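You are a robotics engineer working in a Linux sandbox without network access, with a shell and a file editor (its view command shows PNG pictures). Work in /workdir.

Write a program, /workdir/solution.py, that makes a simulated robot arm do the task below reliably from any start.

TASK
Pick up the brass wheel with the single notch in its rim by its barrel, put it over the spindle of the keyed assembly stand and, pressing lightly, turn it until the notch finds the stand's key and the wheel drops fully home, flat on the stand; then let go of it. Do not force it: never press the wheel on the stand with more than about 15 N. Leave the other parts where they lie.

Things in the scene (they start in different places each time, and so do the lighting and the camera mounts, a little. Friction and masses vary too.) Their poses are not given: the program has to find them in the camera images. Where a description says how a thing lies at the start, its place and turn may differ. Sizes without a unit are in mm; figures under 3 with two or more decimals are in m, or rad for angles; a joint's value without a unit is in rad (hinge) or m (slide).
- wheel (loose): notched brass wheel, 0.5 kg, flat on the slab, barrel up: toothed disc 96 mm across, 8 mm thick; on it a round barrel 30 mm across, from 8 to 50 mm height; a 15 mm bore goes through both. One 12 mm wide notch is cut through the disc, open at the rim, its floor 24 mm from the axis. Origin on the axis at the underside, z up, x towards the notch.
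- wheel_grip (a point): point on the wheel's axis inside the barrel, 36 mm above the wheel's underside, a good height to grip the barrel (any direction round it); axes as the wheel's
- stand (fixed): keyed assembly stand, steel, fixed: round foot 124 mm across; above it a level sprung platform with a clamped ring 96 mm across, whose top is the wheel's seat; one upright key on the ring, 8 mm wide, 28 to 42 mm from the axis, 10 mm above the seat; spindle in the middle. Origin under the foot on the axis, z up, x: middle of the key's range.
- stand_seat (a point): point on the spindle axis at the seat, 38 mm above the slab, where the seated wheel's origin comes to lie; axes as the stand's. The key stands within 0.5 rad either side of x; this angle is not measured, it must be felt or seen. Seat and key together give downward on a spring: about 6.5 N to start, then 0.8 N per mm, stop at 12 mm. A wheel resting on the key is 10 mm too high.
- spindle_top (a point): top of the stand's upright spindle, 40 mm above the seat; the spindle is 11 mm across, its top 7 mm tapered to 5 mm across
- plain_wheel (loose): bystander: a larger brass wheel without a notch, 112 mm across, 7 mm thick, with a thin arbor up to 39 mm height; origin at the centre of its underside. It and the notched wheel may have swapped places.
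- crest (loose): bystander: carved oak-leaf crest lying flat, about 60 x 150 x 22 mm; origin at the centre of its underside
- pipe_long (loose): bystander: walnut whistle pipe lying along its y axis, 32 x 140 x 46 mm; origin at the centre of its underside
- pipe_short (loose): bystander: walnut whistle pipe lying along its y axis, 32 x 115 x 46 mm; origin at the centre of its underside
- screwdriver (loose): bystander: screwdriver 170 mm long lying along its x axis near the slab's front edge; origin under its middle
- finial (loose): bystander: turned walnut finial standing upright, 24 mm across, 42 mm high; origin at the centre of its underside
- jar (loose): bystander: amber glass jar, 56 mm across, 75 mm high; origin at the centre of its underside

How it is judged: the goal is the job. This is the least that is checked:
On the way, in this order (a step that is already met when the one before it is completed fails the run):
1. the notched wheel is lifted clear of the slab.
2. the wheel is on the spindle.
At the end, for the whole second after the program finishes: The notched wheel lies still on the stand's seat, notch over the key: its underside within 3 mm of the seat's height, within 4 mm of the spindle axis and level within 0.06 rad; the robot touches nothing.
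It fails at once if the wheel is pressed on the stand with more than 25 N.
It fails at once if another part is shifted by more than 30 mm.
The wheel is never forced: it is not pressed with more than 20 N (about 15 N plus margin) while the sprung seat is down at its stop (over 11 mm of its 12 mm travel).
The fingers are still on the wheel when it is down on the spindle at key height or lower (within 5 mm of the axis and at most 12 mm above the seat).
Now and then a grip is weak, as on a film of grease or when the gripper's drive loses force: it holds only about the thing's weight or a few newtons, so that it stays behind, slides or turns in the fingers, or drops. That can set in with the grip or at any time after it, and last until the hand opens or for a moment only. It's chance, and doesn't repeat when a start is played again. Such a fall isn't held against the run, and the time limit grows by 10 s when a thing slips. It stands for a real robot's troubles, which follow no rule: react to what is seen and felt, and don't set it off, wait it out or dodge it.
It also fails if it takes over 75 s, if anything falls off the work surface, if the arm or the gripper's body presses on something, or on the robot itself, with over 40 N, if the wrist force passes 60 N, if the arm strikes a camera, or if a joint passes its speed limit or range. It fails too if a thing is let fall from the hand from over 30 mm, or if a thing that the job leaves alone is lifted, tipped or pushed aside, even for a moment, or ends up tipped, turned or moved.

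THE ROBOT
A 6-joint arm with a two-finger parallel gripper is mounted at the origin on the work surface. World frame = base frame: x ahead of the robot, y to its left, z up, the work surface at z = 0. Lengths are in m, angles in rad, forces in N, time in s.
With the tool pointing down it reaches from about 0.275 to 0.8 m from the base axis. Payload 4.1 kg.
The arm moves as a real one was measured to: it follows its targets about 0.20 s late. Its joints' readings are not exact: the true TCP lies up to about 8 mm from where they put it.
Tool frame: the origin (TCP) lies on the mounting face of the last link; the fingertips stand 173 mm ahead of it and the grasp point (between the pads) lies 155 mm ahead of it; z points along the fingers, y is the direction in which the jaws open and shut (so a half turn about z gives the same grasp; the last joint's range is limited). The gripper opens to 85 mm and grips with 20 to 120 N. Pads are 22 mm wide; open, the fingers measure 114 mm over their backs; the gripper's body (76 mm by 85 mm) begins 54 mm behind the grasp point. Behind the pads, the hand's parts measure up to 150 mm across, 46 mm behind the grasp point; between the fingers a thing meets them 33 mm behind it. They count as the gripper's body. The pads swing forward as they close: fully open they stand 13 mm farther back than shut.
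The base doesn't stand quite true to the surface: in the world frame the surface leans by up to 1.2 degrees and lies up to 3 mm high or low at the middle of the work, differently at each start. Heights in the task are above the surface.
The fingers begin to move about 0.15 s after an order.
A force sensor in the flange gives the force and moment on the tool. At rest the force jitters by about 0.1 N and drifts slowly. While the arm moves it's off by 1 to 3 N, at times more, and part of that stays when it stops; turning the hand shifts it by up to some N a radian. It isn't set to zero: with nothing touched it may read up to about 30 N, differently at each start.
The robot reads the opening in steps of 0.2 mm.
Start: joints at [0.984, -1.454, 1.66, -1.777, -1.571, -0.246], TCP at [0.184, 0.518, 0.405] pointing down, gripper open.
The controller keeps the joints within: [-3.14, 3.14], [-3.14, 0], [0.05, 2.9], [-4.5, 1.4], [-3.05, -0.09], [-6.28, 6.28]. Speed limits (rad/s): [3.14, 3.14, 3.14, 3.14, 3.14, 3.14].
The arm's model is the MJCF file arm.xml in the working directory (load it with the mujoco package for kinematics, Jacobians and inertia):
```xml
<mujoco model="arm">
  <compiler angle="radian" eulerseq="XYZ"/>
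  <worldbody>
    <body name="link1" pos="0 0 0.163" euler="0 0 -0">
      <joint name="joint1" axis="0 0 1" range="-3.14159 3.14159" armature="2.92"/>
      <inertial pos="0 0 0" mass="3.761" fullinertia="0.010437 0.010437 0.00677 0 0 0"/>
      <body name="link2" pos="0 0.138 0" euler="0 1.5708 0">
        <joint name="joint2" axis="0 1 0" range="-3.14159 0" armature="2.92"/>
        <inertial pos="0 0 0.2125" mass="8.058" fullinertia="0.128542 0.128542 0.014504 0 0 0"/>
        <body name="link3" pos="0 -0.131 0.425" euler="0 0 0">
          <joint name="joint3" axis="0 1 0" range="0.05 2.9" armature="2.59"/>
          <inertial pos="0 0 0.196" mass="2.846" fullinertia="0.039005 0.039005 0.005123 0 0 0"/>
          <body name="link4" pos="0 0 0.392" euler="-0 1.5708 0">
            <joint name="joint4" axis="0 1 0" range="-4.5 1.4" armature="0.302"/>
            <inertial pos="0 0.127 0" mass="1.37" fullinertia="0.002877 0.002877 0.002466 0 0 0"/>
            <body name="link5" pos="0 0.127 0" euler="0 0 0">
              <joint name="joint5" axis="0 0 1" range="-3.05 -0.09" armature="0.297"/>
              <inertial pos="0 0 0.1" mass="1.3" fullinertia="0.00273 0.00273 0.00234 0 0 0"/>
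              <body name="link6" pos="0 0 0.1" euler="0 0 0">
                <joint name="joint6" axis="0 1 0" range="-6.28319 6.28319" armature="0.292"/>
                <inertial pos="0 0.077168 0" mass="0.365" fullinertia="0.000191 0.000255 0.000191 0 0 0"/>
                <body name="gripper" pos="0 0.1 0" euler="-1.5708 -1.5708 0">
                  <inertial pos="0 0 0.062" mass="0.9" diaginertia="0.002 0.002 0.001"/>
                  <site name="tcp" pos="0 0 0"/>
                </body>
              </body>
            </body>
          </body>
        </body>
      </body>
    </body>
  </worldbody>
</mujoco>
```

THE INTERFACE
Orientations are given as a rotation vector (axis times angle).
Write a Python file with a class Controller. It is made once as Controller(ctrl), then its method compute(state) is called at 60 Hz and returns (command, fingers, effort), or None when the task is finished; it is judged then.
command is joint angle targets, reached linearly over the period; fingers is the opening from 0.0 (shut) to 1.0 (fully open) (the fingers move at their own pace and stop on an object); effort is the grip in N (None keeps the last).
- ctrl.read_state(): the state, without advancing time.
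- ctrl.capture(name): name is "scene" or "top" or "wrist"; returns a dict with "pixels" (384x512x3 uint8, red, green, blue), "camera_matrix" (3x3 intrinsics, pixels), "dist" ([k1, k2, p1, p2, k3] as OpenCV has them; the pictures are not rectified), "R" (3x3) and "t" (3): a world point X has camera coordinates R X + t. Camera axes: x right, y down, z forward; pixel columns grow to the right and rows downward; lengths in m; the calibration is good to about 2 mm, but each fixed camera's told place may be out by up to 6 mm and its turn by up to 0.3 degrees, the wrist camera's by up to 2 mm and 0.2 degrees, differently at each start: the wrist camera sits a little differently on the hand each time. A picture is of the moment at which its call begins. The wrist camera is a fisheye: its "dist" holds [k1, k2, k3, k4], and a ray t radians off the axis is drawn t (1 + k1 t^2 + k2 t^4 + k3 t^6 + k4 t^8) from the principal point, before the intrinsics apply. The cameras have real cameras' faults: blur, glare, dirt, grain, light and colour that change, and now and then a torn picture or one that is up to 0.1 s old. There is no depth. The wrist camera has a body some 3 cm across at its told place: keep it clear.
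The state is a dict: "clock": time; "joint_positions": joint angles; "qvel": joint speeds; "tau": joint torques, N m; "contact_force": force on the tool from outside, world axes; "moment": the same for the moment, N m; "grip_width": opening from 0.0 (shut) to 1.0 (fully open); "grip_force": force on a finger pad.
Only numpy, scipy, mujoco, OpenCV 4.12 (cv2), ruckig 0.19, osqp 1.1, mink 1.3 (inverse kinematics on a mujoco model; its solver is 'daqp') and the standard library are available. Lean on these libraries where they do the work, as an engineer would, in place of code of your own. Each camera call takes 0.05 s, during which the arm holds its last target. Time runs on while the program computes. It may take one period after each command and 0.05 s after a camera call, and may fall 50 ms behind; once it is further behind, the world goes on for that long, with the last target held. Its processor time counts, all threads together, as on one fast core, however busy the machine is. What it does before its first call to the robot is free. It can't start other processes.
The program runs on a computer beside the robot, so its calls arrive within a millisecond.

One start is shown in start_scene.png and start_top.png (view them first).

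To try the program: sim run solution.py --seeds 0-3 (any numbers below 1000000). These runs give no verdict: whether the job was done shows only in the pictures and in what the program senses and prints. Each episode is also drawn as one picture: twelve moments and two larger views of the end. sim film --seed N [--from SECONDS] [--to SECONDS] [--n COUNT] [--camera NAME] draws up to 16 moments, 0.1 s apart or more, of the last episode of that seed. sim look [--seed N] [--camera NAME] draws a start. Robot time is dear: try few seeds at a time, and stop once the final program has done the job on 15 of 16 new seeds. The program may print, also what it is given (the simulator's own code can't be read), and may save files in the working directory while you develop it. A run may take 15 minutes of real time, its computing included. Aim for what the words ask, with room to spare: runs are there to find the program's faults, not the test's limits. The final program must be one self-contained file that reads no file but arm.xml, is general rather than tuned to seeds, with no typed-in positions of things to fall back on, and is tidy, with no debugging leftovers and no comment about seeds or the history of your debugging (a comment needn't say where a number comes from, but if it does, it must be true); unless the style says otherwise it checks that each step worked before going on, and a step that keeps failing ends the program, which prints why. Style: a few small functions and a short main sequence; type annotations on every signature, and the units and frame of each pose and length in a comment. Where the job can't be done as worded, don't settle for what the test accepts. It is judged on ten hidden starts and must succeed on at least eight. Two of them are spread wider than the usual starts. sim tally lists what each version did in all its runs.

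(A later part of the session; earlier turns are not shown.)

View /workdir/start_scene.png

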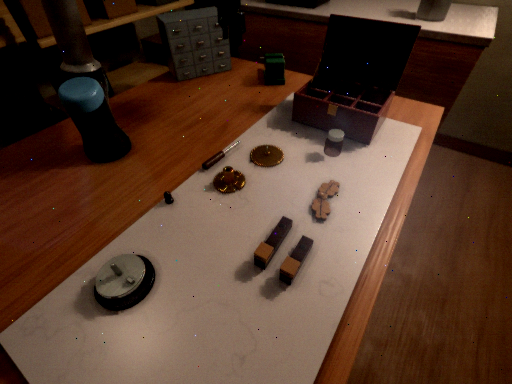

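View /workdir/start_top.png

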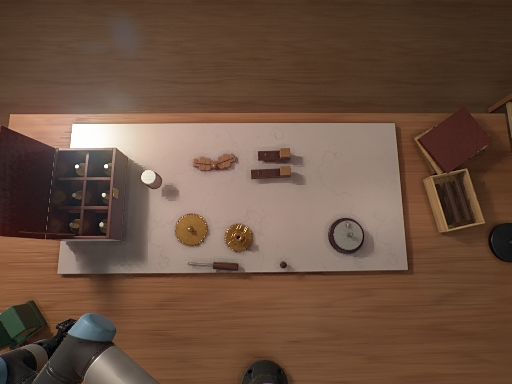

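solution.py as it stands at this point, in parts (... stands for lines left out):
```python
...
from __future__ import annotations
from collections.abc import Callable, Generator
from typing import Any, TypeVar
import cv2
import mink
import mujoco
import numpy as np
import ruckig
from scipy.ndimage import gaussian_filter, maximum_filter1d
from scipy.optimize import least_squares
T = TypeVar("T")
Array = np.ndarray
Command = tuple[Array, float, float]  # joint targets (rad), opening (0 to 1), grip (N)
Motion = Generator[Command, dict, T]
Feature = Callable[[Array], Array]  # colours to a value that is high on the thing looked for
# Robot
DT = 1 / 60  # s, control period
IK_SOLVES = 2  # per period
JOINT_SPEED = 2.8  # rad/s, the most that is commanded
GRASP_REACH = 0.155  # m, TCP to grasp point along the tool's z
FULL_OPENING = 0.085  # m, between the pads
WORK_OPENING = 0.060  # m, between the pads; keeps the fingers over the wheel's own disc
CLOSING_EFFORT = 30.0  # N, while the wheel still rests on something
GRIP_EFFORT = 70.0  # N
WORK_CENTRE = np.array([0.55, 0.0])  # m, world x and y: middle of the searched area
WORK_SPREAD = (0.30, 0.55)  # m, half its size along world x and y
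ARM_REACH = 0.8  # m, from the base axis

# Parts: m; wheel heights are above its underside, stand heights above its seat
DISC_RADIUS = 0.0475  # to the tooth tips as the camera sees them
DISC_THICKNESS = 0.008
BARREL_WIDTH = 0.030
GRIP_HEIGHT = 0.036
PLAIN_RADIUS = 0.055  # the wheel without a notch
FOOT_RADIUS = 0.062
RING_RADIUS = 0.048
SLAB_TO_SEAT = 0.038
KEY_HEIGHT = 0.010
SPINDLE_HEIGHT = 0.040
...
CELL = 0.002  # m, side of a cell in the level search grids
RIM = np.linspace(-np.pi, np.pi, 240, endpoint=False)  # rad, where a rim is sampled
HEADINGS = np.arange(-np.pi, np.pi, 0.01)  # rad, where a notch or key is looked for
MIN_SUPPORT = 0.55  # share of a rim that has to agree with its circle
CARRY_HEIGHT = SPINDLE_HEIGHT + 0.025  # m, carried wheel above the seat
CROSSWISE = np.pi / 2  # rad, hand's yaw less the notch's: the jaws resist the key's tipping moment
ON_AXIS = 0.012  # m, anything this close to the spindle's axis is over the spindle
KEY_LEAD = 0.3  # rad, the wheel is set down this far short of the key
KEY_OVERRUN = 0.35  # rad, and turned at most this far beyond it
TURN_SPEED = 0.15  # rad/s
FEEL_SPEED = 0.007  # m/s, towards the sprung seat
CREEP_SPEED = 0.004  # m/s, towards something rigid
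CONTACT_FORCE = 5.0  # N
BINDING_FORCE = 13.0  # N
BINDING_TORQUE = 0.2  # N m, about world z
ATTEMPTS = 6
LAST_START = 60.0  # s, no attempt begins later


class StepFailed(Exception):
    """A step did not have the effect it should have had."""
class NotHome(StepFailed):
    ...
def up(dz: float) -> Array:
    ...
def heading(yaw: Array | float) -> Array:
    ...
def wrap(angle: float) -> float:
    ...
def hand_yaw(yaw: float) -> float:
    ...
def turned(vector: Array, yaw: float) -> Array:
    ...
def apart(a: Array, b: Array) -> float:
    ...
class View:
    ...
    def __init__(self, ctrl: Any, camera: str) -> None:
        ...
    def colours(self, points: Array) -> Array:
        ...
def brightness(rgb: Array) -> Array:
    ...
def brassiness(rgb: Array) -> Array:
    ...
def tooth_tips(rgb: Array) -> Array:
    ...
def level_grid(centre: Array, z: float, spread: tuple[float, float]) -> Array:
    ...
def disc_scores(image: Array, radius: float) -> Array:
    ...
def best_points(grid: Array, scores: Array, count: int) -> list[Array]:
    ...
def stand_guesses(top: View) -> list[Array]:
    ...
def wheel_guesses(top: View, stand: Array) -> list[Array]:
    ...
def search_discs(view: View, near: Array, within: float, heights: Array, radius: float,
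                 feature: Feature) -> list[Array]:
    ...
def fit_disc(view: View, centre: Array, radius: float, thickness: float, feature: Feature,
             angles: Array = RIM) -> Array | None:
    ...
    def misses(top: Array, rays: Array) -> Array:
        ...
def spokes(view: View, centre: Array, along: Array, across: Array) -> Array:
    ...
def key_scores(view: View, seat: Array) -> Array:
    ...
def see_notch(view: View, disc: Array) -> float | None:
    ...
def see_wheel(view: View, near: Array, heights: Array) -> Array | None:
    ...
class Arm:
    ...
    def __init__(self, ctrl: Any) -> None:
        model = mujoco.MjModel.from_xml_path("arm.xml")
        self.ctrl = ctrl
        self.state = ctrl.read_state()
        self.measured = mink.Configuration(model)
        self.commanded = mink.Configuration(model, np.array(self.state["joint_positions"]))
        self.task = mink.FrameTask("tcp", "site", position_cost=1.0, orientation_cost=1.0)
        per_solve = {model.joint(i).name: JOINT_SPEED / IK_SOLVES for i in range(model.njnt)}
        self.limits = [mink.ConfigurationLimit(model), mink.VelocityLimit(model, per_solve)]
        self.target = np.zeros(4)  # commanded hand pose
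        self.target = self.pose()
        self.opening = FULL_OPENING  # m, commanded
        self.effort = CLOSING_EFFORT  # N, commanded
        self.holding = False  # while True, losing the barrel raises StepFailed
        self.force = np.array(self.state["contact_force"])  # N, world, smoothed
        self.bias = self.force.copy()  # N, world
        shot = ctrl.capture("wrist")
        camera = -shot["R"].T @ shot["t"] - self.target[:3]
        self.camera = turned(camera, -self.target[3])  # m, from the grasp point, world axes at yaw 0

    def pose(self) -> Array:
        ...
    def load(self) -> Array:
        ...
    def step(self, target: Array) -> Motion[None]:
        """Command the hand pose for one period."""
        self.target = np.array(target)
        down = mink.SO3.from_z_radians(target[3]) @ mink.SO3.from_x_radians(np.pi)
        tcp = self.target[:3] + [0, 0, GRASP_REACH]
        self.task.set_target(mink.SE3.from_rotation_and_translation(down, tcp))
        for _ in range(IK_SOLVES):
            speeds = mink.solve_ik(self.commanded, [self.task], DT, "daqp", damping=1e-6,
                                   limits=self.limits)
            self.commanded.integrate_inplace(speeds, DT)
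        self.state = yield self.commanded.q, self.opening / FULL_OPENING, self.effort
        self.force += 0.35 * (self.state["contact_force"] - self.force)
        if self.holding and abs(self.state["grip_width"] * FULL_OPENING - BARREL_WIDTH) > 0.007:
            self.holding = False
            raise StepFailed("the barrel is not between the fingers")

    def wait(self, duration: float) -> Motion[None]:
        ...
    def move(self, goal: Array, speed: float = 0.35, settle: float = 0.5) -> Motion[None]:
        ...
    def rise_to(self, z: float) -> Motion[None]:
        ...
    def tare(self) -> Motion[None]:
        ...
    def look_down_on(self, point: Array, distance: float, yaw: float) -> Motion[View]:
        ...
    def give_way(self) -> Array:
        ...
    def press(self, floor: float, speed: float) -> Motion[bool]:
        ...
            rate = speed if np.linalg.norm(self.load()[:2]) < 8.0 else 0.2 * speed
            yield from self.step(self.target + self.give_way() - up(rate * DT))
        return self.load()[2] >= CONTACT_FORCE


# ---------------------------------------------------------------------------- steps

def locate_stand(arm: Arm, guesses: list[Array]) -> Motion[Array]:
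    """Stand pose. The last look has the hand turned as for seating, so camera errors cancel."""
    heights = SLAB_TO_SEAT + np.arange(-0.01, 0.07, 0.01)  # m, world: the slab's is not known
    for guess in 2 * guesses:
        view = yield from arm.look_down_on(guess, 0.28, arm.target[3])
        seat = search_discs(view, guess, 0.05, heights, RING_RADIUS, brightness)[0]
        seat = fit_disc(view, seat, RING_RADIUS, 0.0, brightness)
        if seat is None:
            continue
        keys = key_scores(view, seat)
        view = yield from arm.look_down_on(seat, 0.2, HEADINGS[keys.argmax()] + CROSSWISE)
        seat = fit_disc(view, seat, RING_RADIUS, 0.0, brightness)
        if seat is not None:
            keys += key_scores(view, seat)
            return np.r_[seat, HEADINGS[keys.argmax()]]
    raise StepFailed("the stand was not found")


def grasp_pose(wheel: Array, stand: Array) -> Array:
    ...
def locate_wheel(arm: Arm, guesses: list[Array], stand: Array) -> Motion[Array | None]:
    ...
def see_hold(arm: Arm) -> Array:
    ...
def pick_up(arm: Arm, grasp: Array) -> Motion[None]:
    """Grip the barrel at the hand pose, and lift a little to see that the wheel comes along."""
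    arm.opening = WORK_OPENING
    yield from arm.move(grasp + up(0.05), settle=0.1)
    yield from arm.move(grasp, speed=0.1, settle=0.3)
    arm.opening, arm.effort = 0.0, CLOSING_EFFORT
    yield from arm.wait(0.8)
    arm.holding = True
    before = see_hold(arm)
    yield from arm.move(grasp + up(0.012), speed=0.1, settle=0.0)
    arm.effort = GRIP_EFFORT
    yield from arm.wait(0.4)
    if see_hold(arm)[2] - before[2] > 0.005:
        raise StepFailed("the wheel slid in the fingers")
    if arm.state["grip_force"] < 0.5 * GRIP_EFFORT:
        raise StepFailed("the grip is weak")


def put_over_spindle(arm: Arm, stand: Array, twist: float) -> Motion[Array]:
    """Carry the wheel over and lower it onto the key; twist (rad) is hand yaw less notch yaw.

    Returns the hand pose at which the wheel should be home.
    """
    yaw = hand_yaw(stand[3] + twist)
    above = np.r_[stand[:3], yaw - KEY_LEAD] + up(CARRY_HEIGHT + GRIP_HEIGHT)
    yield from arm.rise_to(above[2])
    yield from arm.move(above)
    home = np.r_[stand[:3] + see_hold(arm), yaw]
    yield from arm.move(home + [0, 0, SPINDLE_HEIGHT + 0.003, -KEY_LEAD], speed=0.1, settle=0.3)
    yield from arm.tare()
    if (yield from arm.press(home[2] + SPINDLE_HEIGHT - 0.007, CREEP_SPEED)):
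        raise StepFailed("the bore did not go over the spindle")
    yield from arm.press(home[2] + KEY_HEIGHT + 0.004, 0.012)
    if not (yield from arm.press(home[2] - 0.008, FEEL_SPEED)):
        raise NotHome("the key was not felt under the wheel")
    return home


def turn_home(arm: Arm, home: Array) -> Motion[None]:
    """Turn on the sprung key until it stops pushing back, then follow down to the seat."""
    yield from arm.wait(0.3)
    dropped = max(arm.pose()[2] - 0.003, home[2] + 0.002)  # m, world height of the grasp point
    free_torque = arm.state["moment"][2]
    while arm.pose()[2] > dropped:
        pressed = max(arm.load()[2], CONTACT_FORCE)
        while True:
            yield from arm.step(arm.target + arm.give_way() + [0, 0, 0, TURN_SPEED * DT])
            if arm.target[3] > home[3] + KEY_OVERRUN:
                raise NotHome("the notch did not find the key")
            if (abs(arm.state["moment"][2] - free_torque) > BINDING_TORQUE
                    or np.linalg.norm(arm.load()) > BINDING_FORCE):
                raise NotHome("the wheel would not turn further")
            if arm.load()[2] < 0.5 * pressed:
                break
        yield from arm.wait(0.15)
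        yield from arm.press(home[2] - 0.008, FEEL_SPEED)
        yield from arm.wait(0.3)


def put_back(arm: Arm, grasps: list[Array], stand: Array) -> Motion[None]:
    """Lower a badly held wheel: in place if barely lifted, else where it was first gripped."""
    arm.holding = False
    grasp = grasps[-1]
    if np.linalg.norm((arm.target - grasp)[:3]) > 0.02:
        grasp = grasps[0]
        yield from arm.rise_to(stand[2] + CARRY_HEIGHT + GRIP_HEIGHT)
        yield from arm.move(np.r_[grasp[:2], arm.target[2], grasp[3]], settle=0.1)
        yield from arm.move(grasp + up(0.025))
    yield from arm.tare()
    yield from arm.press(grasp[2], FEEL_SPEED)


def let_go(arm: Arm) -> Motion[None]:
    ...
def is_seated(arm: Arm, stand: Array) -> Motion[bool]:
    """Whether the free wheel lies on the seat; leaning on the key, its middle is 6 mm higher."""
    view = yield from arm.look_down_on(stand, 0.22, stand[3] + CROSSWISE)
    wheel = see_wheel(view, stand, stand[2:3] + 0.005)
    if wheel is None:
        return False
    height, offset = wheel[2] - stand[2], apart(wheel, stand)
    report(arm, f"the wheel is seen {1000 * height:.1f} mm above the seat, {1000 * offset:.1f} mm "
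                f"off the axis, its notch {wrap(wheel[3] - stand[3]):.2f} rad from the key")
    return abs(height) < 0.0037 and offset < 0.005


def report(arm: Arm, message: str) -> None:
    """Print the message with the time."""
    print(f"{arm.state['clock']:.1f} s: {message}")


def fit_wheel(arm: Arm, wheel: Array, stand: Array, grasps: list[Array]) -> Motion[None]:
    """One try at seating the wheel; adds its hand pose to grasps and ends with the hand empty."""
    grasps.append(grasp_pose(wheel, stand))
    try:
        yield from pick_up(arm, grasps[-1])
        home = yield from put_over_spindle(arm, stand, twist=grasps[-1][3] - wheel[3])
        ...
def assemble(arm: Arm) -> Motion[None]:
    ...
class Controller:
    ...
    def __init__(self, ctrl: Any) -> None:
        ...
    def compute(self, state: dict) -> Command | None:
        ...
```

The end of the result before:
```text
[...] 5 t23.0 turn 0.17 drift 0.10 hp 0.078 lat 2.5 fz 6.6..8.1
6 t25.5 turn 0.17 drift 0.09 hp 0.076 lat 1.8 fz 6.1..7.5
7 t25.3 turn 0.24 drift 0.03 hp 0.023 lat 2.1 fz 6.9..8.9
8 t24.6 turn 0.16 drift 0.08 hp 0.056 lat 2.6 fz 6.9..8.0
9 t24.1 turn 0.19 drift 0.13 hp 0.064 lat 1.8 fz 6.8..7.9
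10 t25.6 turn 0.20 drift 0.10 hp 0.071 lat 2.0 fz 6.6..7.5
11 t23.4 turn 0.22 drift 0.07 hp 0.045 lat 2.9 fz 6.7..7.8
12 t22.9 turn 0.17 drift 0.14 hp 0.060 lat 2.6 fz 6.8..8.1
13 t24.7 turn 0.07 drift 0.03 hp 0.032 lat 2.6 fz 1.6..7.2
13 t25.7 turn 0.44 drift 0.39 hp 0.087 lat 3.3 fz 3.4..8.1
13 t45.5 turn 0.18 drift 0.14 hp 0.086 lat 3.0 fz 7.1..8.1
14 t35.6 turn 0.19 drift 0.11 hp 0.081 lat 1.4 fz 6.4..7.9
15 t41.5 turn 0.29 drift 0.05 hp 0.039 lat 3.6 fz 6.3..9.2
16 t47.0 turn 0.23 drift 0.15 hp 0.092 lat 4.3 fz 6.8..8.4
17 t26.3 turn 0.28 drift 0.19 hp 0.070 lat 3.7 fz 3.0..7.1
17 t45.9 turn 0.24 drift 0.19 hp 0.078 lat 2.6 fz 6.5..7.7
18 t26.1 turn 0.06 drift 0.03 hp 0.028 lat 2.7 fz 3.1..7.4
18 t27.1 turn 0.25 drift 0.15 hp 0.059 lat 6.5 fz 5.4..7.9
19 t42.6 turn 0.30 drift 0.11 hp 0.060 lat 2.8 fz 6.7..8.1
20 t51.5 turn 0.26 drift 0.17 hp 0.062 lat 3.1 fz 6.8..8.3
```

```bash
cd /workdir; python - <<'E'
s=open('solution.py').read()
def rep(a,b):
    global s
    assert s.count(a)==1,(a,s.count(a));s=s.replace(a,b)
def between(a,b,new):
    global s
    i=s.index(a);j=s.index(b,i);s=s[:i]+new+s[j:]
rep("CLOSING_EFFORT = 30.0  # N, while the wheel still rests on something\n","")
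rep("        self.effort = CLOSING_EFFORT  # N, commanded\n","")
rep("self.opening / FULL_OPENING, self.effort","self.opening / FULL_OPENING, GRIP_EFFORT")
rep("arm.opening, arm.effort = 0.0, CLOSING_EFFORT","arm.opening = 0.0")
rep('''speed=0.1, settle=0.0)
    arm.effort = GRIP_EFFORT
    yield from arm.wait(0.4)
''','''speed=0.1, settle=0.3)
''')
rep("BINDING_FORCE = 13.0  # N","BINDING_FORCE = 14.0  # N")
rep("BINDING_TORQUE = 0.2  # N m, about world z","BINDING_TORQUE = 0.2  # N m, sudden rise about world z")
between("def turn_home","def put_back",'''def turn_until_free(arm: Arm, last_yaw: float) -> Motion[None]:
    """Turn until the sprung key stops pushing back, at most to the hand yaw last_yaw (rad)."""
    pressed = max(arm.load()[2], CONTACT_FORCE)
    drift = arm.state["moment"][2]  # N m, follows the sensor's slow shift as the hand turns
    while True:
        yield from arm.step(arm.target + arm.give_way() + [0, 0, 0, TURN_SPEED * DT])
        torque = arm.state["moment"][2] - drift
        drift += 0.04 * torque
        if arm.target[3] > last_yaw:
            raise NotHome("the notch did not find the key")
        if abs(torque) > BINDING_TORQUE or np.linalg.norm(arm.load()) > BINDING_FORCE:
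            raise NotHome("the wheel would not turn further")
        if arm.load()[2] < 0.5 * pressed:
            return


def turn_home(arm: Arm, home: Array) -> Motion[None]:
    """Turn the wheel on the key until it can be followed down to the seat, near hand pose home."""
    yield from arm.wait(0.3)
    dropped = max(arm.pose()[2] - 0.003, home[2] + 0.002)  # m, world height of the grasp point
    while arm.pose()[2] > dropped:
        yield from turn_until_free(arm, home[3] + KEY_OVERRUN)
        yield from arm.wait(0.15)
        yield from arm.press(home[2] - 0.008, FEEL_SPEED)
        yield from arm.wait(0.3)


''')
r='''def report(arm: Arm, message: str) -> None:
    """Print the message with the time."""
    print(f"{arm.state['clock']:.1f} s: {message}")


'''
rep(r,"");rep("def locate_stand",r+"def locate_stand")
rep("leaning on the key, its middle is 6 mm higher","leaning on the key, it is about 5 mm higher")
open('solution.py','w').write(s)
E
awk 'length>100{print FILENAME": "FNR": "length}' solution.py; cat solution.py
```

```text
solution.py: 280: 101
solution.py: 385: 101
"""Seat the notched brass wheel on the keyed stand.

Lengths are in m, angles in rad, forces in N and times in s. Points are [x, y, z] in the world
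frame. A pose is [x, y, z, yaw] in the world frame:
  hand:  the grasp point, fingers down, and the heading of the side that carries the camera;
  wheel: the middle of its underside and the heading of its notch;
  stand: the middle of its seat and the heading of its key.
Steps that take time are generators: they yield one command per period and are sent the state.
"""
from __future__ import annotations

from collections.abc import Callable, Generator
from typing import Any, TypeVar

import cv2
import mink
import mujoco
import numpy as np
import ruckig
from scipy.ndimage import gaussian_filter, maximum_filter1d
from scipy.optimize import least_squares

T = TypeVar("T")
Array = np.ndarray
Command = tuple[Array, float, float]  # joint targets (rad), opening (0 to 1), grip (N)
Motion = Generator[Command, dict, T]
Feature = Callable[[Array], Array]  # colours to a value that is high on the thing looked for

# Robot
DT = 1 / 60  # s, control period
IK_SOLVES = 2  # per period
JOINT_SPEED = 2.8  # rad/s, the most that is commanded
GRASP_REACH = 0.155  # m, TCP to grasp point along the tool's z
FULL_OPENING = 0.085  # m, between the pads
WORK_OPENING = 0.060  # m, between the pads; keeps the fingers over the wheel's own disc
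GRIP_EFFORT = 70.0  # N
WORK_CENTRE = np.array([0.55, 0.0])  # m, world x and y: middle of the searched area
WORK_SPREAD = (0.30, 0.55)  # m, half its size along world x and y
ARM_REACH = 0.8  # m, from the base axis

# Parts: m; wheel heights are above its underside, stand heights above its seat
DISC_RADIUS = 0.0475  # to the tooth tips as the camera sees them
DISC_THICKNESS = 0.008
BARREL_WIDTH = 0.030
GRIP_HEIGHT = 0.036
PLAIN_RADIUS = 0.055  # the wheel without a notch
FOOT_RADIUS = 0.062
RING_RADIUS = 0.048
SLAB_TO_SEAT = 0.038
KEY_HEIGHT = 0.010
SPINDLE_HEIGHT = 0.040

# Method
CELL = 0.002  # m, side of a cell in the level search grids
RIM = np.linspace(-np.pi, np.pi, 240, endpoint=False)  # rad, where a rim is sampled
HEADINGS = np.arange(-np.pi, np.pi, 0.01)  # rad, where a notch or key is looked for
MIN_SUPPORT = 0.55  # share of a rim that has to agree with its circle
CARRY_HEIGHT = SPINDLE_HEIGHT + 0.025  # m, carried wheel above the seat
CROSSWISE = np.pi / 2  # rad, hand's yaw less the notch's: the jaws resist the key's tipping moment
ON_AXIS = 0.012  # m, anything this close to the spindle's axis is over the spindle
KEY_LEAD = 0.3  # rad, the wheel is set down this far short of the key
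KEY_OVERRUN = 0.35  # rad, and turned at most this far beyond it
TURN_SPEED = 0.15  # rad/s
FEEL_SPEED = 0.007  # m/s, towards the sprung seat
CREEP_SPEED = 0.004  # m/s, towards something rigid
CONTACT_FORCE = 5.0  # N
BINDING_FORCE = 14.0  # N
BINDING_TORQUE = 0.2  # N m, sudden rise about world z
ATTEMPTS = 6
LAST_START = 60.0  # s, no attempt begins later


class StepFailed(Exception):
    """A step did not have the effect it should have had."""


class NotHome(StepFailed):
    """A step failed with the wheel on the spindle, where it is safe to let go of it."""


# ---------------------------------------------------------------------------- geometry

def up(dz: float) -> Array:
    """Pose change: dz (m) along world z."""
    return np.array([0.0, 0.0, dz, 0.0])


def heading(yaw: Array | float) -> Array:
    """Level unit vector(s) at yaw (rad) from world x."""
    return np.stack([np.cos(yaw), np.sin(yaw), np.zeros_like(yaw)], -1)


def wrap(angle: float) -> float:
    """The angle (rad) brought into [-pi, pi)."""
    return (angle + np.pi) % (2 * np.pi) - np.pi


def hand_yaw(yaw: float) -> float:
    """The same heading (rad) within a half turn of CROSSWISE, inside the last joint's range."""
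    return CROSSWISE + wrap(yaw - CROSSWISE)


def turned(vector: Array, yaw: float) -> Array:
    """The vector turned by yaw (rad) about world z."""
    return mink.SO3.from_z_radians(yaw).apply(vector)


def apart(a: Array, b: Array) -> float:
    """Level distance (m) between two world points or poses."""
    return float(np.linalg.norm(a[:2] - b[:2]))


# ---------------------------------------------------------------------------- vision

class View:
    """A still picture: the median of three, which drops torn frames and some grain."""

    def __init__(self, ctrl: Any, camera: str) -> None:
        shots = [ctrl.capture(camera) for _ in range(3)]
        shot = shots[-1]
        self.pixels = np.median([s["pixels"] for s in shots], axis=0).astype(np.float32)
        self.lens = cv2.fisheye if camera == "wrist" else cv2
        self.calibration = (cv2.Rodrigues(shot["R"])[0], shot["t"], shot["camera_matrix"],
                            np.array(shot["dist"], float))
        self.origin = -shot["R"].T @ shot["t"]  # m, world

    def colours(self, points: Array) -> Array:
        """RGB seen at an array of world points (m), in the array's shape."""
        uv = self.lens.projectPoints(points.reshape(1, -1, 3), *self.calibration)[0]
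        uv = uv.reshape(len(points), -1, 2).astype(np.float32)
        rgb = cv2.remap(self.pixels, uv, None, cv2.INTER_LINEAR, borderMode=cv2.BORDER_REPLICATE)
        return rgb.reshape(points.shape)


def brightness(rgb: Array) -> Array:
    """Log grey level, so that an edge is as strong in shade as in light."""
    return np.log(rgb.mean(-1) + 8)


def brassiness(rgb: Array) -> Array:
    """Yellowness relative to the grey level."""
    return (rgb[..., 1] - rgb[..., 2]) / (rgb.mean(-1) + 20)


def tooth_tips(rgb: Array) -> Array:
    """Yellowness of a rim sampled at RIM (first axis), with the gaps between teeth filled."""
    return maximum_filter1d((rgb[..., 1] - rgb[..., 2]) / np.sqrt(rgb.mean(-1) + 20), 5, axis=0)


def level_grid(centre: Array, z: float, spread: tuple[float, float]) -> Array:
    """World points at height z, within spread of centre along x and y (all m)."""
    x, y = np.mgrid[-spread[0]:spread[0]:CELL, -spread[1]:spread[1]:CELL]
    return np.stack([centre[0] + x, centre[1] + y, np.full_like(x, z)], -1)


def disc_scores(image: Array, radius: float) -> Array:
    """For each grid cell, how well the image falls off all round at radius (m): at most 1."""
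    slope = np.array(np.gradient(cv2.GaussianBlur(image, (0, 0), 1.0)))
    slope /= np.hypot(*slope) + 0.02
    half = int(radius / CELL) + 4
    offset = np.mgrid[-half:half + 1, -half:half + 1]
    distance = np.hypot(*offset) + 1e-9
    ring = np.exp(-(distance - radius / CELL) ** 2)
    ring /= ring.sum()
    return -sum(cv2.filter2D(s, -1, ring * o / distance) for s, o in zip(slope, offset))


def best_points(grid: Array, scores: Array, count: int) -> list[Array]:
    """The best scoring world points (m) of the grid that the arm reaches, well apart."""
    scores = np.where(np.linalg.norm(grid[..., :2], axis=-1) > ARM_REACH, -np.inf, scores)
    points = []
    for _ in range(count):
        points.append(grid.reshape(-1, 3)[scores.argmax()])
        scores = np.where(np.linalg.norm(grid - points[-1], axis=-1) < 0.05, -np.inf, scores)
    return points


def stand_guesses(top: View) -> list[Array]:
    """World points (m) where the top picture shows a dark disc like the stand's foot."""
    grid = level_grid(WORK_CENTRE, SLAB_TO_SEAT, WORK_SPREAD)
    rgb = top.colours(grid)
    brass = disc_scores(brassiness(rgb), PLAIN_RADIUS).clip(0)
    return best_points(grid, disc_scores(-brightness(rgb), FOOT_RADIUS) - 0.5 * brass, 3)


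def wheel_guesses(top: View, stand: Array) -> list[Array]:
    """World points (m) where the top picture shows a brass disc of the notched wheel's size."""
    grid = level_grid(WORK_CENTRE, stand[2] - SLAB_TO_SEAT + DISC_THICKNESS, WORK_SPREAD)
    brass = brassiness(top.colours(grid))
    plain = cv2.dilate(disc_scores(brass, PLAIN_RADIUS), np.ones((5, 5))).clip(0)
    return best_points(grid, disc_scores(brass, DISC_RADIUS) - 0.4 * plain, 3)


def search_discs(view: View, near: Array, within: float, heights: Array, radius: float,
                 feature: Feature) -> list[Array]:
    """Rough world centres of the two likeliest level discs around near, at the heights (all m)."""
    grids = np.array([level_grid(near, z, (within + radius, within + radius)) for z in heights])
    scores = np.array([disc_scores(feature(view.colours(grid)), radius) for grid in grids])
    scores[np.linalg.norm(grids[..., :2] - near[:2], axis=-1) > within] = -np.inf
    return best_points(grids, scores, 2)


def fit_disc(view: View, centre: Array, radius: float, thickness: float, feature: Feature,
             angles: Array = RIM) -> Array | None:
    """World centre (m) of a level disc's top, refined from its outline; None if it isn't there."""
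    def misses(top: Array, rays: Array) -> Array:
        cuts = [view.origin + rays * (top[2] - depth - view.origin[2]) / rays[:, 2:]
                for depth in (0.0, thickness)]
        return np.linalg.norm((np.array(cuts) - top)[..., :2], axis=-1).min(0) - radius

    for span in (0.008, 0.005, 0.004):
        radii = radius + np.arange(-span, span, 0.0002)
        points = centre + heading(angles)[:, None] * radii[:, None]
        slope = gaussian_filter(feature(view.colours(points)), (2.5, 4), (0, 1), mode="nearest")
        rays = points[np.arange(len(angles)), slope.argmin(1)] - view.origin
        fit = least_squares(misses, centre, args=(rays,), bounds=(centre - 0.01, centre + 0.01),
                            loss="cauchy", f_scale=0.0005, x_scale=0.001)
        centre = fit.x
    return centre if np.mean(np.abs(fit.fun) < 0.0012) >= MIN_SUPPORT else None


def spokes(view: View, centre: Array, along: Array, across: Array) -> Array:
    """RGB of a level strip out from the world centre at each of HEADINGS (along, across: m)."""
    return view.colours(centre + heading(HEADINGS)[:, None, None] * along[:, None, None]
                        + heading(HEADINGS + np.pi / 2)[:, None, None] * across[:, None])


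def key_scores(view: View, seat: Array) -> Array:
    """For each of HEADINGS, how clearly all four edges of the key's top show (seat: m, world)."""
    along, across = np.arange(24, 47) / 1000, np.arange(-7, 8) / 1000
    strips = brightness(spokes(view, seat + [0, 0, KEY_HEIGHT], along, across))
    sides = np.abs(np.gradient(strips[:, 6:17].mean(1), axis=1))
    ends = np.abs(np.gradient(strips[:, :, 5:10].mean(2), axis=1))
    edges = [sides[:, 2:5].mean(1), sides[:, 10:13].mean(1),
             ends[:, 2:6].max(1), ends[:, 17:20].max(1)]
    return np.prod(edges, axis=0) ** 0.25


def see_notch(view: View, disc: Array) -> float | None:
    """Heading (rad) of the gap in the brass around the disc top's world centre (m), if any."""
    along, across = np.arange(30, 43, 2) / 1000, np.arange(-11, 12) / 1000
    brass = brassiness(spokes(view, disc, along, across)).mean(1)
    gap = np.abs(across) < 0.0065
    contrast = gaussian_filter(brass[:, ~gap].mean(1) - brass[:, gap].mean(1), 1, mode="wrap")
    clear = contrast.max() > max(0.08, 0.3 * np.median(brass))
    return HEADINGS[contrast.argmax()] if clear else None


def see_wheel(view: View, near: Array, heights: Array) -> Array | None:
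    """Pose of the notched wheel, looked for around near at the world heights (m); or None."""
    for guess in search_discs(view, near, 0.1, heights + DISC_THICKNESS, DISC_RADIUS, brassiness):
        disc = fit_disc(view, guess, DISC_RADIUS, DISC_THICKNESS, tooth_tips)
        if disc is not None and (notch := see_notch(view, disc)) is not None:
            return np.r_[disc, notch] - up(DISC_THICKNESS)
    return None


# ---------------------------------------------------------------------------- arm

class Arm:
    """Drives the hand's pose and the fingers, and keeps the latest readings."""

    def __init__(self, ctrl: Any) -> None:
        model = mujoco.MjModel.from_xml_path("arm.xml")
        self.ctrl = ctrl
        self.state = ctrl.read_state()
        self.measured = mink.Configuration(model)
        self.commanded = mink.Configuration(model, np.array(self.state["joint_positions"]))
        self.task = mink.FrameTask("tcp", "site", position_cost=1.0, orientation_cost=1.0)
        per_solve = {model.joint(i).name: JOINT_SPEED / IK_SOLVES for i in range(model.njnt)}
        self.limits = [mink.ConfigurationLimit(model), mink.VelocityLimit(model, per_solve)]
        self.target = np.zeros(4)  # commanded hand pose
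        self.target = self.pose()
        self.opening = FULL_OPENING  # m, commanded
        self.holding = False  # while True, losing the barrel raises StepFailed
        self.force = np.array(self.state["contact_force"])  # N, world, smoothed
        self.bias = self.force.copy()  # N, world
        shot = ctrl.capture("wrist")
        camera = -shot["R"].T @ shot["t"] - self.target[:3]
        self.camera = turned(camera, -self.target[3])  # m, from the grasp point, world axes at yaw 0

    def pose(self) -> Array:
        """Hand pose by the joints' readings."""
        self.measured.update(np.array(self.state["joint_positions"]))
        tcp = self.measured.get_transform_frame_to_world("tcp", "site").as_matrix()
        yaw = self.target[3] + wrap(np.arctan2(tcp[1, 0], tcp[0, 0]) - self.target[3])
        return np.r_[tcp[:3, 3] + GRASP_REACH * tcp[:3, 2], yaw]

    def load(self) -> Array:
        """Force on the hand (N, world) since the last tare."""
        return self.force - self.bias

    def step(self, target: Array) -> Motion[None]:
        """Command the hand pose for one period."""
        self.target = np.array(target)
        down = mink.SO3.from_z_radians(target[3]) @ mink.SO3.from_x_radians(np.pi)
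        tcp = self.target[:3] + [0, 0, GRASP_REACH]
        self.task.set_target(mink.SE3.from_rotation_and_translation(down, tcp))
        for _ in range(IK_SOLVES):
            speeds = mink.solve_ik(self.commanded, [self.task], DT, "daqp", damping=1e-6,
                                   limits=self.limits)
            self.commanded.integrate_inplace(speeds, DT)
        self.state = yield self.commanded.q, self.opening / FULL_OPENING, GRIP_EFFORT
        self.force += 0.35 * (self.state["contact_force"] - self.force)
        if self.holding and abs(self.state["grip_width"] * FULL_OPENING - BARREL_WIDTH) > 0.007:
            self.holding = False
            raise StepFailed("the barrel is not between the fingers")

    def wait(self, duration: float) -> Motion[None]:
        """Hold the target for the duration (s)."""
        for _ in range(round(duration / DT)):
            yield from self.step(self.target)

    def move(self, goal: Array, speed: float = 0.35, settle: float = 0.5) -> Motion[None]:
        """Go straight to the hand pose at up to speed (m/s), then settle (s)."""
        request, path = ruckig.InputParameter(4), ruckig.Trajectory(4)
        request.current_position, request.target_position = list(self.target), list(goal)
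        request.max_velocity = [speed] * 3 + [1.6]
        request.max_acceleration = [0.8] * 3 + [4.0]
        request.max_jerk = [5.0] * 3 + [25.0]
        request.synchronization = ruckig.Synchronization.Phase
        ruckig.Ruckig(4).calculate(request, path)
        for t in np.arange(DT, path.duration + DT, DT):
            yield from self.step(path.at_time(min(t, path.duration))[0])
        yield from self.wait(settle)

    def rise_to(self, z: float) -> Motion[None]:
        """Go straight up to world height z (m), unless the grasp point is higher already."""
        yield from self.move(self.target + up(max(z - self.target[2], 0.0)), settle=0.1)

    def tare(self) -> Motion[None]:
        """Take the present force as zero."""
        readings = []
        for _ in range(12):
            yield from self.step(self.target)
            readings.append(self.state["contact_force"])
        self.bias = np.mean(readings, axis=0)

    def look_down_on(self, point: Array, distance: float, yaw: float) -> Motion[View]:
        """Wrist picture from the distance (m) straight above the world point, hand at yaw (rad)."""
        yield from self.move(np.r_[point[:3] - turned(self.camera, yaw), yaw] + up(distance))
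        return View(self.ctrl, "wrist")

    def give_way(self) -> Array:
        """Pose change for one period that eases a sideways load above 4 N."""
        side = self.load()[:2]
        size = max(np.linalg.norm(side), 1e-6)
        speed = np.clip(0.0004 * (size - 4.0), 0.0, 0.003)  # m/s
        return np.r_[side / size * speed * DT, 0.0, 0.0]

    def press(self, floor: float, speed: float) -> Motion[bool]:
        """Sink at speed (m/s) until contact (True) or to the world height floor (m, False)."""
        while self.target[2] > floor and self.load()[2] < CONTACT_FORCE:
            rate = speed if np.linalg.norm(self.load()[:2]) < 8.0 else 0.2 * speed
            yield from self.step(self.target + self.give_way() - up(rate * DT))
        return self.load()[2] >= CONTACT_FORCE


# ---------------------------------------------------------------------------- steps

def report(arm: Arm, message: str) -> None:
    """Print the message with the time."""
    print(f"{arm.state['clock']:.1f} s: {message}")


def locate_stand(arm: Arm, guesses: list[Array]) -> Motion[Array]:
    """Stand pose. The last look has the hand turned as for seating, so camera errors cancel."""
    heights = SLAB_TO_SEAT + np.arange(-0.01, 0.07, 0.01)  # m, world: the slab's is not known
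    for guess in 2 * guesses:
        view = yield from arm.look_down_on(guess, 0.28, arm.target[3])
        seat = search_discs(view, guess, 0.05, heights, RING_RADIUS, brightness)[0]
        seat = fit_disc(view, seat, RING_RADIUS, 0.0, brightness)
        if seat is None:
            continue
        keys = key_scores(view, seat)
        view = yield from arm.look_down_on(seat, 0.2, HEADINGS[keys.argmax()] + CROSSWISE)
        seat = fit_disc(view, seat, RING_RADIUS, 0.0, brightness)
        if seat is not None:
            keys += key_scores(view, seat)
            return np.r_[seat, HEADINGS[keys.argmax()]]
    raise StepFailed("the stand was not found")


def grasp_pose(wheel: Array, stand: Array) -> Array:
    """Hand pose on the barrel. A wheel left on the key leans; jaws in line with the key right it."""
    level = stand + up(KEY_HEIGHT) if apart(wheel, stand) < ON_AXIS else wheel
    return np.r_[level[:3], hand_yaw(level[3] + CROSSWISE)] + up(GRIP_HEIGHT)


def locate_wheel(arm: Arm, guesses: list[Array], stand: Array) -> Motion[Array | None]:
    """Wheel pose, from a first look and one with the hand turned as for gripping; or None."""
    slab = stand[2] - SLAB_TO_SEAT  # m, world height
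    for guess in guesses:
        yield from arm.rise_to(slab + 0.13)
        view = yield from arm.look_down_on(np.r_[guess[:2], slab], 0.27, arm.target[3])
        wheel = see_wheel(view, guess, slab + np.arange(-0.01, 0.06, 0.01))
        if wheel is None:
            continue
        yaw = grasp_pose(wheel, stand)[3]
        view = yield from arm.look_down_on(wheel[:3] + 0.04 * heading(yaw), 0.24, yaw)
        wheel = see_wheel(view, wheel, wheel[2:3])
        if wheel is not None:
            return wheel
    return None


def see_hold(arm: Arm) -> Array:
    """Vector (m, world) from the held wheel's origin to the grasp point, from the visible rim."""
    view, hand = View(arm.ctrl, "wrist"), arm.pose()
    for slide in (0.0, 0.01, 0.02):  # m, down in the fingers
        guess = hand + up(DISC_THICKNESS - GRIP_HEIGHT - slide)
        disc = fit_disc(view, guess[:3], DISC_RADIUS, DISC_THICKNESS, tooth_tips,
                        hand[3] + RIM[np.abs(RIM) < 1.7])
        if disc is not None and apart(disc, hand) < 0.01:
            return hand[:3] - disc + [0, 0, DISC_THICKNESS]
    raise StepFailed("the wheel was not seen hanging in the fingers")


def pick_up(arm: Arm, grasp: Array) -> Motion[None]:
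    """Grip the barrel at the hand pose, and lift a little to see that the wheel comes along."""
    arm.opening = WORK_OPENING
    yield from arm.move(grasp + up(0.05), settle=0.1)
    yield from arm.move(grasp, speed=0.1, settle=0.3)
    arm.opening = 0.0
    yield from arm.wait(0.8)
    arm.holding = True
    before = see_hold(arm)
    yield from arm.move(grasp + up(0.012), speed=0.1, settle=0.3)
    if see_hold(arm)[2] - before[2] > 0.005:
        raise StepFailed("the wheel slid in the fingers")
    if arm.state["grip_force"] < 0.5 * GRIP_EFFORT:
        raise StepFailed("the grip is weak")


def put_over_spindle(arm: Arm, stand: Array, twist: float) -> Motion[Array]:
    """Carry the wheel over and lower it onto the key; twist (rad) is hand yaw less notch yaw.

    Returns the hand pose at which the wheel should be home.
    """
    yaw = hand_yaw(stand[3] + twist)
    above = np.r_[stand[:3], yaw - KEY_LEAD] + up(CARRY_HEIGHT + GRIP_HEIGHT)
    yield from arm.rise_to(above[2])
    yield from arm.move(above)
    home = np.r_[stand[:3] + see_hold(arm), yaw]
    yield from arm.move(home + [0, 0, SPINDLE_HEIGHT + 0.003, -KEY_LEAD], speed=0.1, settle=0.3)
    yield from arm.tare()
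    if (yield from arm.press(home[2] + SPINDLE_HEIGHT - 0.007, CREEP_SPEED)):
        raise StepFailed("the bore did not go over the spindle")
    yield from arm.press(home[2] + KEY_HEIGHT + 0.004, 0.012)
    if not (yield from arm.press(home[2] - 0.008, FEEL_SPEED)):
        raise NotHome("the key was not felt under the wheel")
    return home


def turn_until_free(arm: Arm, last_yaw: float) -> Motion[None]:
    """Turn until the sprung key stops pushing back, at most to the hand yaw last_yaw (rad)."""
    pressed = max(arm.load()[2], CONTACT_FORCE)
    drift = arm.state["moment"][2]  # N m, follows the sensor's slow shift as the hand turns
    while True:
        yield from arm.step(arm.target + arm.give_way() + [0, 0, 0, TURN_SPEED * DT])
        torque = arm.state["moment"][2] - drift
        drift += 0.04 * torque
        if arm.target[3] > last_yaw:
            raise NotHome("the notch did not find the key")
        if abs(torque) > BINDING_TORQUE or np.linalg.norm(arm.load()) > BINDING_FORCE:
            raise NotHome("the wheel would not turn further")
        if arm.load()[2] < 0.5 * pressed:
            return


def turn_home(arm: Arm, home: Array) -> Motion[None]:
    """Turn the wheel on the key until it can be followed down to the seat, near hand pose home."""
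    yield from arm.wait(0.3)
    dropped = max(arm.pose()[2] - 0.003, home[2] + 0.002)  # m, world height of the grasp point
    while arm.pose()[2] > dropped:
        yield from turn_until_free(arm, home[3] + KEY_OVERRUN)
        yield from arm.wait(0.15)
        yield from arm.press(home[2] - 0.008, FEEL_SPEED)
        yield from arm.wait(0.3)


def put_back(arm: Arm, grasps: list[Array], stand: Array) -> Motion[None]:
    """Lower a badly held wheel: in place if barely lifted, else where it was first gripped."""
    arm.holding = False
    grasp = grasps[-1]
    if np.linalg.norm((arm.target - grasp)[:3]) > 0.02:
        grasp = grasps[0]
        yield from arm.rise_to(stand[2] + CARRY_HEIGHT + GRIP_HEIGHT)
        yield from arm.move(np.r_[grasp[:2], arm.target[2], grasp[3]], settle=0.1)
        yield from arm.move(grasp + up(0.025))
    yield from arm.tare()
    yield from arm.press(grasp[2], FEEL_SPEED)


def let_go(arm: Arm) -> Motion[None]:
    """Open the fingers and lift them clear of the barrel."""
    arm.holding, arm.opening = False, WORK_OPENING
    yield from arm.wait(0.7)
    yield from arm.move(arm.target + up(0.05), speed=0.15, settle=0.0)


def is_seated(arm: Arm, stand: Array) -> Motion[bool]:
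    """Whether the free wheel lies on the seat; leaning on the key, it is about 5 mm higher."""
    view = yield from arm.look_down_on(stand, 0.22, stand[3] + CROSSWISE)
    wheel = see_wheel(view, stand, stand[2:3] + 0.005)
    if wheel is None:
        return False
    height, offset = wheel[2] - stand[2], apart(wheel, stand)
    report(arm, f"the wheel is seen {1000 * height:.1f} mm above the seat, {1000 * offset:.1f} mm "
                f"off the axis, its notch {wrap(wheel[3] - stand[3]):.2f} rad from the key")
    return abs(height) < 0.0037 and offset < 0.005


def fit_wheel(arm: Arm, wheel: Array, stand: Array, grasps: list[Array]) -> Motion[None]:
    """One try at seating the wheel; adds its hand pose to grasps and ends with the hand empty."""
    grasps.append(grasp_pose(wheel, stand))
    try:
        yield from pick_up(arm, grasps[-1])
        home = yield from put_over_spindle(arm, stand, twist=grasps[-1][3] - wheel[3])
        yield from turn_home(arm, home)
    except StepFailed as failure:
        report(arm, str(failure))
        if arm.holding and not isinstance(failure, NotHome):
            yield from put_back(arm, grasps, stand)
    yield from let_go(arm)


def assemble(arm: Arm) -> Motion[None]:
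    """The whole job. After a slip the wheel is found again and gripped anew."""
    parked = arm.target  # hand pose that leaves the top camera a free view
    top = View(arm.ctrl, "top")
    stand = yield from locate_stand(arm, stand_guesses(top))
    guesses, grasps = wheel_guesses(top, stand), []
    for _ in range(ATTEMPTS):
        if arm.state["clock"] > LAST_START:
            raise StepFailed("no time is left for another attempt")
        wheel = yield from locate_wheel(arm, guesses, stand)
        if wheel is None:
            report(arm, "the notched wheel was not found")
            yield from arm.rise_to(parked[2])
            yield from arm.move(parked, settle=0.2)
            guesses = wheel_guesses(View(arm.ctrl, "top"), stand)
            continue
        yield from fit_wheel(arm, wheel, stand, grasps)
        guesses = [arm.target]
        if apart(arm.target, stand) < ON_AXIS and (yield from is_seated(arm, stand)):
            report(arm, "done: the wheel is home")
            return
    raise StepFailed(f"the wheel is not home after {ATTEMPTS} attempts")


class Controller:
    """Runs the job one control period at a time."""

    def __init__(self, ctrl: Any) -> None:
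        self.job = assemble(Arm(ctrl))
        self.started = False

    def compute(self, state: dict) -> Command | None:
        """The next command, or None when the job is done or given up."""
        message, self.started = (state if self.started else None), True
        try:
            return self.job.send(message)
        except StopIteration:
            return None
        except StepFailed as failure:
            print(f"Stopped: {failure}")
            return None
```

```bash
cd /workdir; python - <<'E'
s=open('solution.py').read()
def rep(a,b):
    global s
    assert s.count(a)==1,(a,s.count(a));s=s.replace(a,b)
rep("from typing import","from contextlib import suppress\nfrom typing import")
rep('''    arm.holding = False
    grasp = grasps[-1]
''','''    grasp = grasps[-1]
''')
rep('''        grasp = grasps[0]
        yield from arm.rise_to(stand[2] + CARRY_HEIGHT + GRIP_HEIGHT)''','''        grasp, slide = grasps[0], 0.032  # m, the most it can hang lower and still be held
        yield from arm.rise_to(stand[2] + SPINDLE_HEIGHT + 0.01 + slide + GRIP_HEIGHT)''')
rep("grasp + up(0.025))","grasp + up(slide))")
rep("            yield from put_back(arm, grasps, stand)","            with suppress(StepFailed):  # if it drops on the way, it is looked for afterwards\n                yield from put_back(arm, grasps, stand)")
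rep("# m, from the grasp point, world axes at yaw 0","# m, from grasp point, world axes at yaw 0")
rep("Hand pose on the barrel. A wheel left on the key leans; jaws in line with the key right it.","Hand pose on the barrel. A wheel left on the key leans; jaws in line with the key ease that.".replace("ease that","help"))
rep('''"""Hand pose on the barrel. A wheel left on the key leans; jaws in line with the key help."""''','''"""Hand pose on the barrel. A wheel left on the key leans, so the jaws close along the lean."""''')
rep("def load(self)","def load(self)")
rep('''    def __init__(self, ctrl: Any, camera: str) -> None:''','''    def __init__(self, ctrl: Any, camera: str) -> None:''')
rep('''    along, across = np.arange(24, 47) / 1000, np.arange(-7, 8) / 1000
''','''    along, across = np.arange(24, 47) / 1000, np.arange(-7, 8) / 1000  # m, around the key
''')
rep('''np.arange(-11, 12) / 1000
''','''np.arange(-11, 12) / 1000  # m, around the notch
''')
rep('''(4)
        request.current_position''','''(4)  # m and rad, world
        request.current_position''')
open('solution.py','w').write(s)
E
awk 'length>100{print FNR": "length}' solution.py; sim run solution.py --seeds 100-107 | grep -v printed
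```

```text
seed 100: ran (34.08 s, 0.3 s of it while the program computed)
  peaks (forces smoothed over 0.04 s; joint_speed as a share of its limit): {'wrist_N': 5.61, 'joint_speed': 0.46}
    32.6 s: the wheel is seen 1.5 mm above the seat, 0.9 mm off the axis, its notch -0.01 rad from the key
    32.6 s: done: the wheel is home
seed 101: ran (33.52 s, 0.33 s of it while the program computed)
  peaks (forces smoothed over 0.04 s; joint_speed as a share of its limit): {'wrist_N': 9.08, 'joint_speed': 0.35}
    32.1 s: the wheel is seen 0.8 mm above the seat, 0.2 mm off the axis, its notch 0.18 rad from the key
    32.1 s: done: the wheel is home
seed 102: ran (32.06 s, 0.23 s of it while the program computed)
  peaks (forces smoothed over 0.04 s; joint_speed as a share of its limit): {'wrist_N': 7.25, 'joint_speed': 0.54}
    30.6 s: the wheel is seen 0.5 mm above the seat, 1.2 mm off the axis, its notch 0.00 rad from the key
    30.6 s: done: the wheel is home
seed 103: ran (32.27 s, 0.3 s of it while the program computed)
  peaks (forces smoothed over 0.04 s; joint_speed as a share of its limit): {'wrist_N': 6.46, 'joint_speed': 0.46}
    30.8 s: the wheel is seen 1.5 mm above the seat, 0.8 mm off the axis, its notch -0.01 rad from the key
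    30.8 s: done: the wheel is home
seed 104: ran (71.84 s, 1.16 s of it while the program computed)
  peaks (forces smoothed over 0.04 s; joint_speed as a share of its limit): {'wrist_N': 1.25, 'joint_speed': 0.54}
    14.6 s: the notched wheel was not found
    27.8 s: the notched wheel was not found
    41.0 s: the notched wheel was not found
    54.2 s: the notched wheel was not found
    67.4 s: the notched wheel was not found
    Stopped: no time is left for another attempt
seed 105: ran (32.25 s, 0.37 s of it while the program computed)
  peaks (forces smoothed over 0.04 s; joint_speed as a share of its limit): {'wrist_N': 8.95, 'joint_speed': 0.58}
    30.8 s: the wheel is seen 1.0 mm above the seat, 1.2 mm off the axis, its notch 0.24 rad from the key
    30.8 s: done: the wheel is home
seed 106: ran (42.83 s, 0.32 s of it while the program computed)
  peaks (forces smoothed over 0.04 s; joint_speed as a share of its limit): {'wrist_N': 7.65, 'joint_speed': 0.55}
    15.4 s: the wheel slid in the fingers
    41.4 s: the wheel is seen -0.2 mm above the seat, 1.2 mm off the axis, its notch -0.03 rad from the key
    41.4 s: done: the wheel is home
seed 107: ran (32.61 s, 0.33 s of it while the program computed)
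  peaks (forces smoothed over 0.04 s; joint_speed as a share of its limit): {'wrist_N': 5.97, 'joint_speed': 0.58}
    31.2 s: the wheel is seen 0.7 mm above the seat, 0.6 mm off the axis, its notch -0.01 rad from the key
    31.2 s: done: the wheel is home
seed 100 drawn, picture: /workdir/pics/film_53_100.png
seed 101 drawn, picture: /workdir/pics/film_53_101.png
seed 102 drawn, picture: /workdir/pics/film_53_102.png
seed 103 drawn, picture: /workdir/pics/film_53_103.png
seed 104 drawn, picture: /workdir/pics/film_53_104.png
seed 105 drawn, picture: /workdir/pics/film_53_105.png
seed 106 drawn, picture: /workdir/pics/film_53_106.png
seed 107 drawn, picture: /workdir/pics/film_53_107.png
8 run
```

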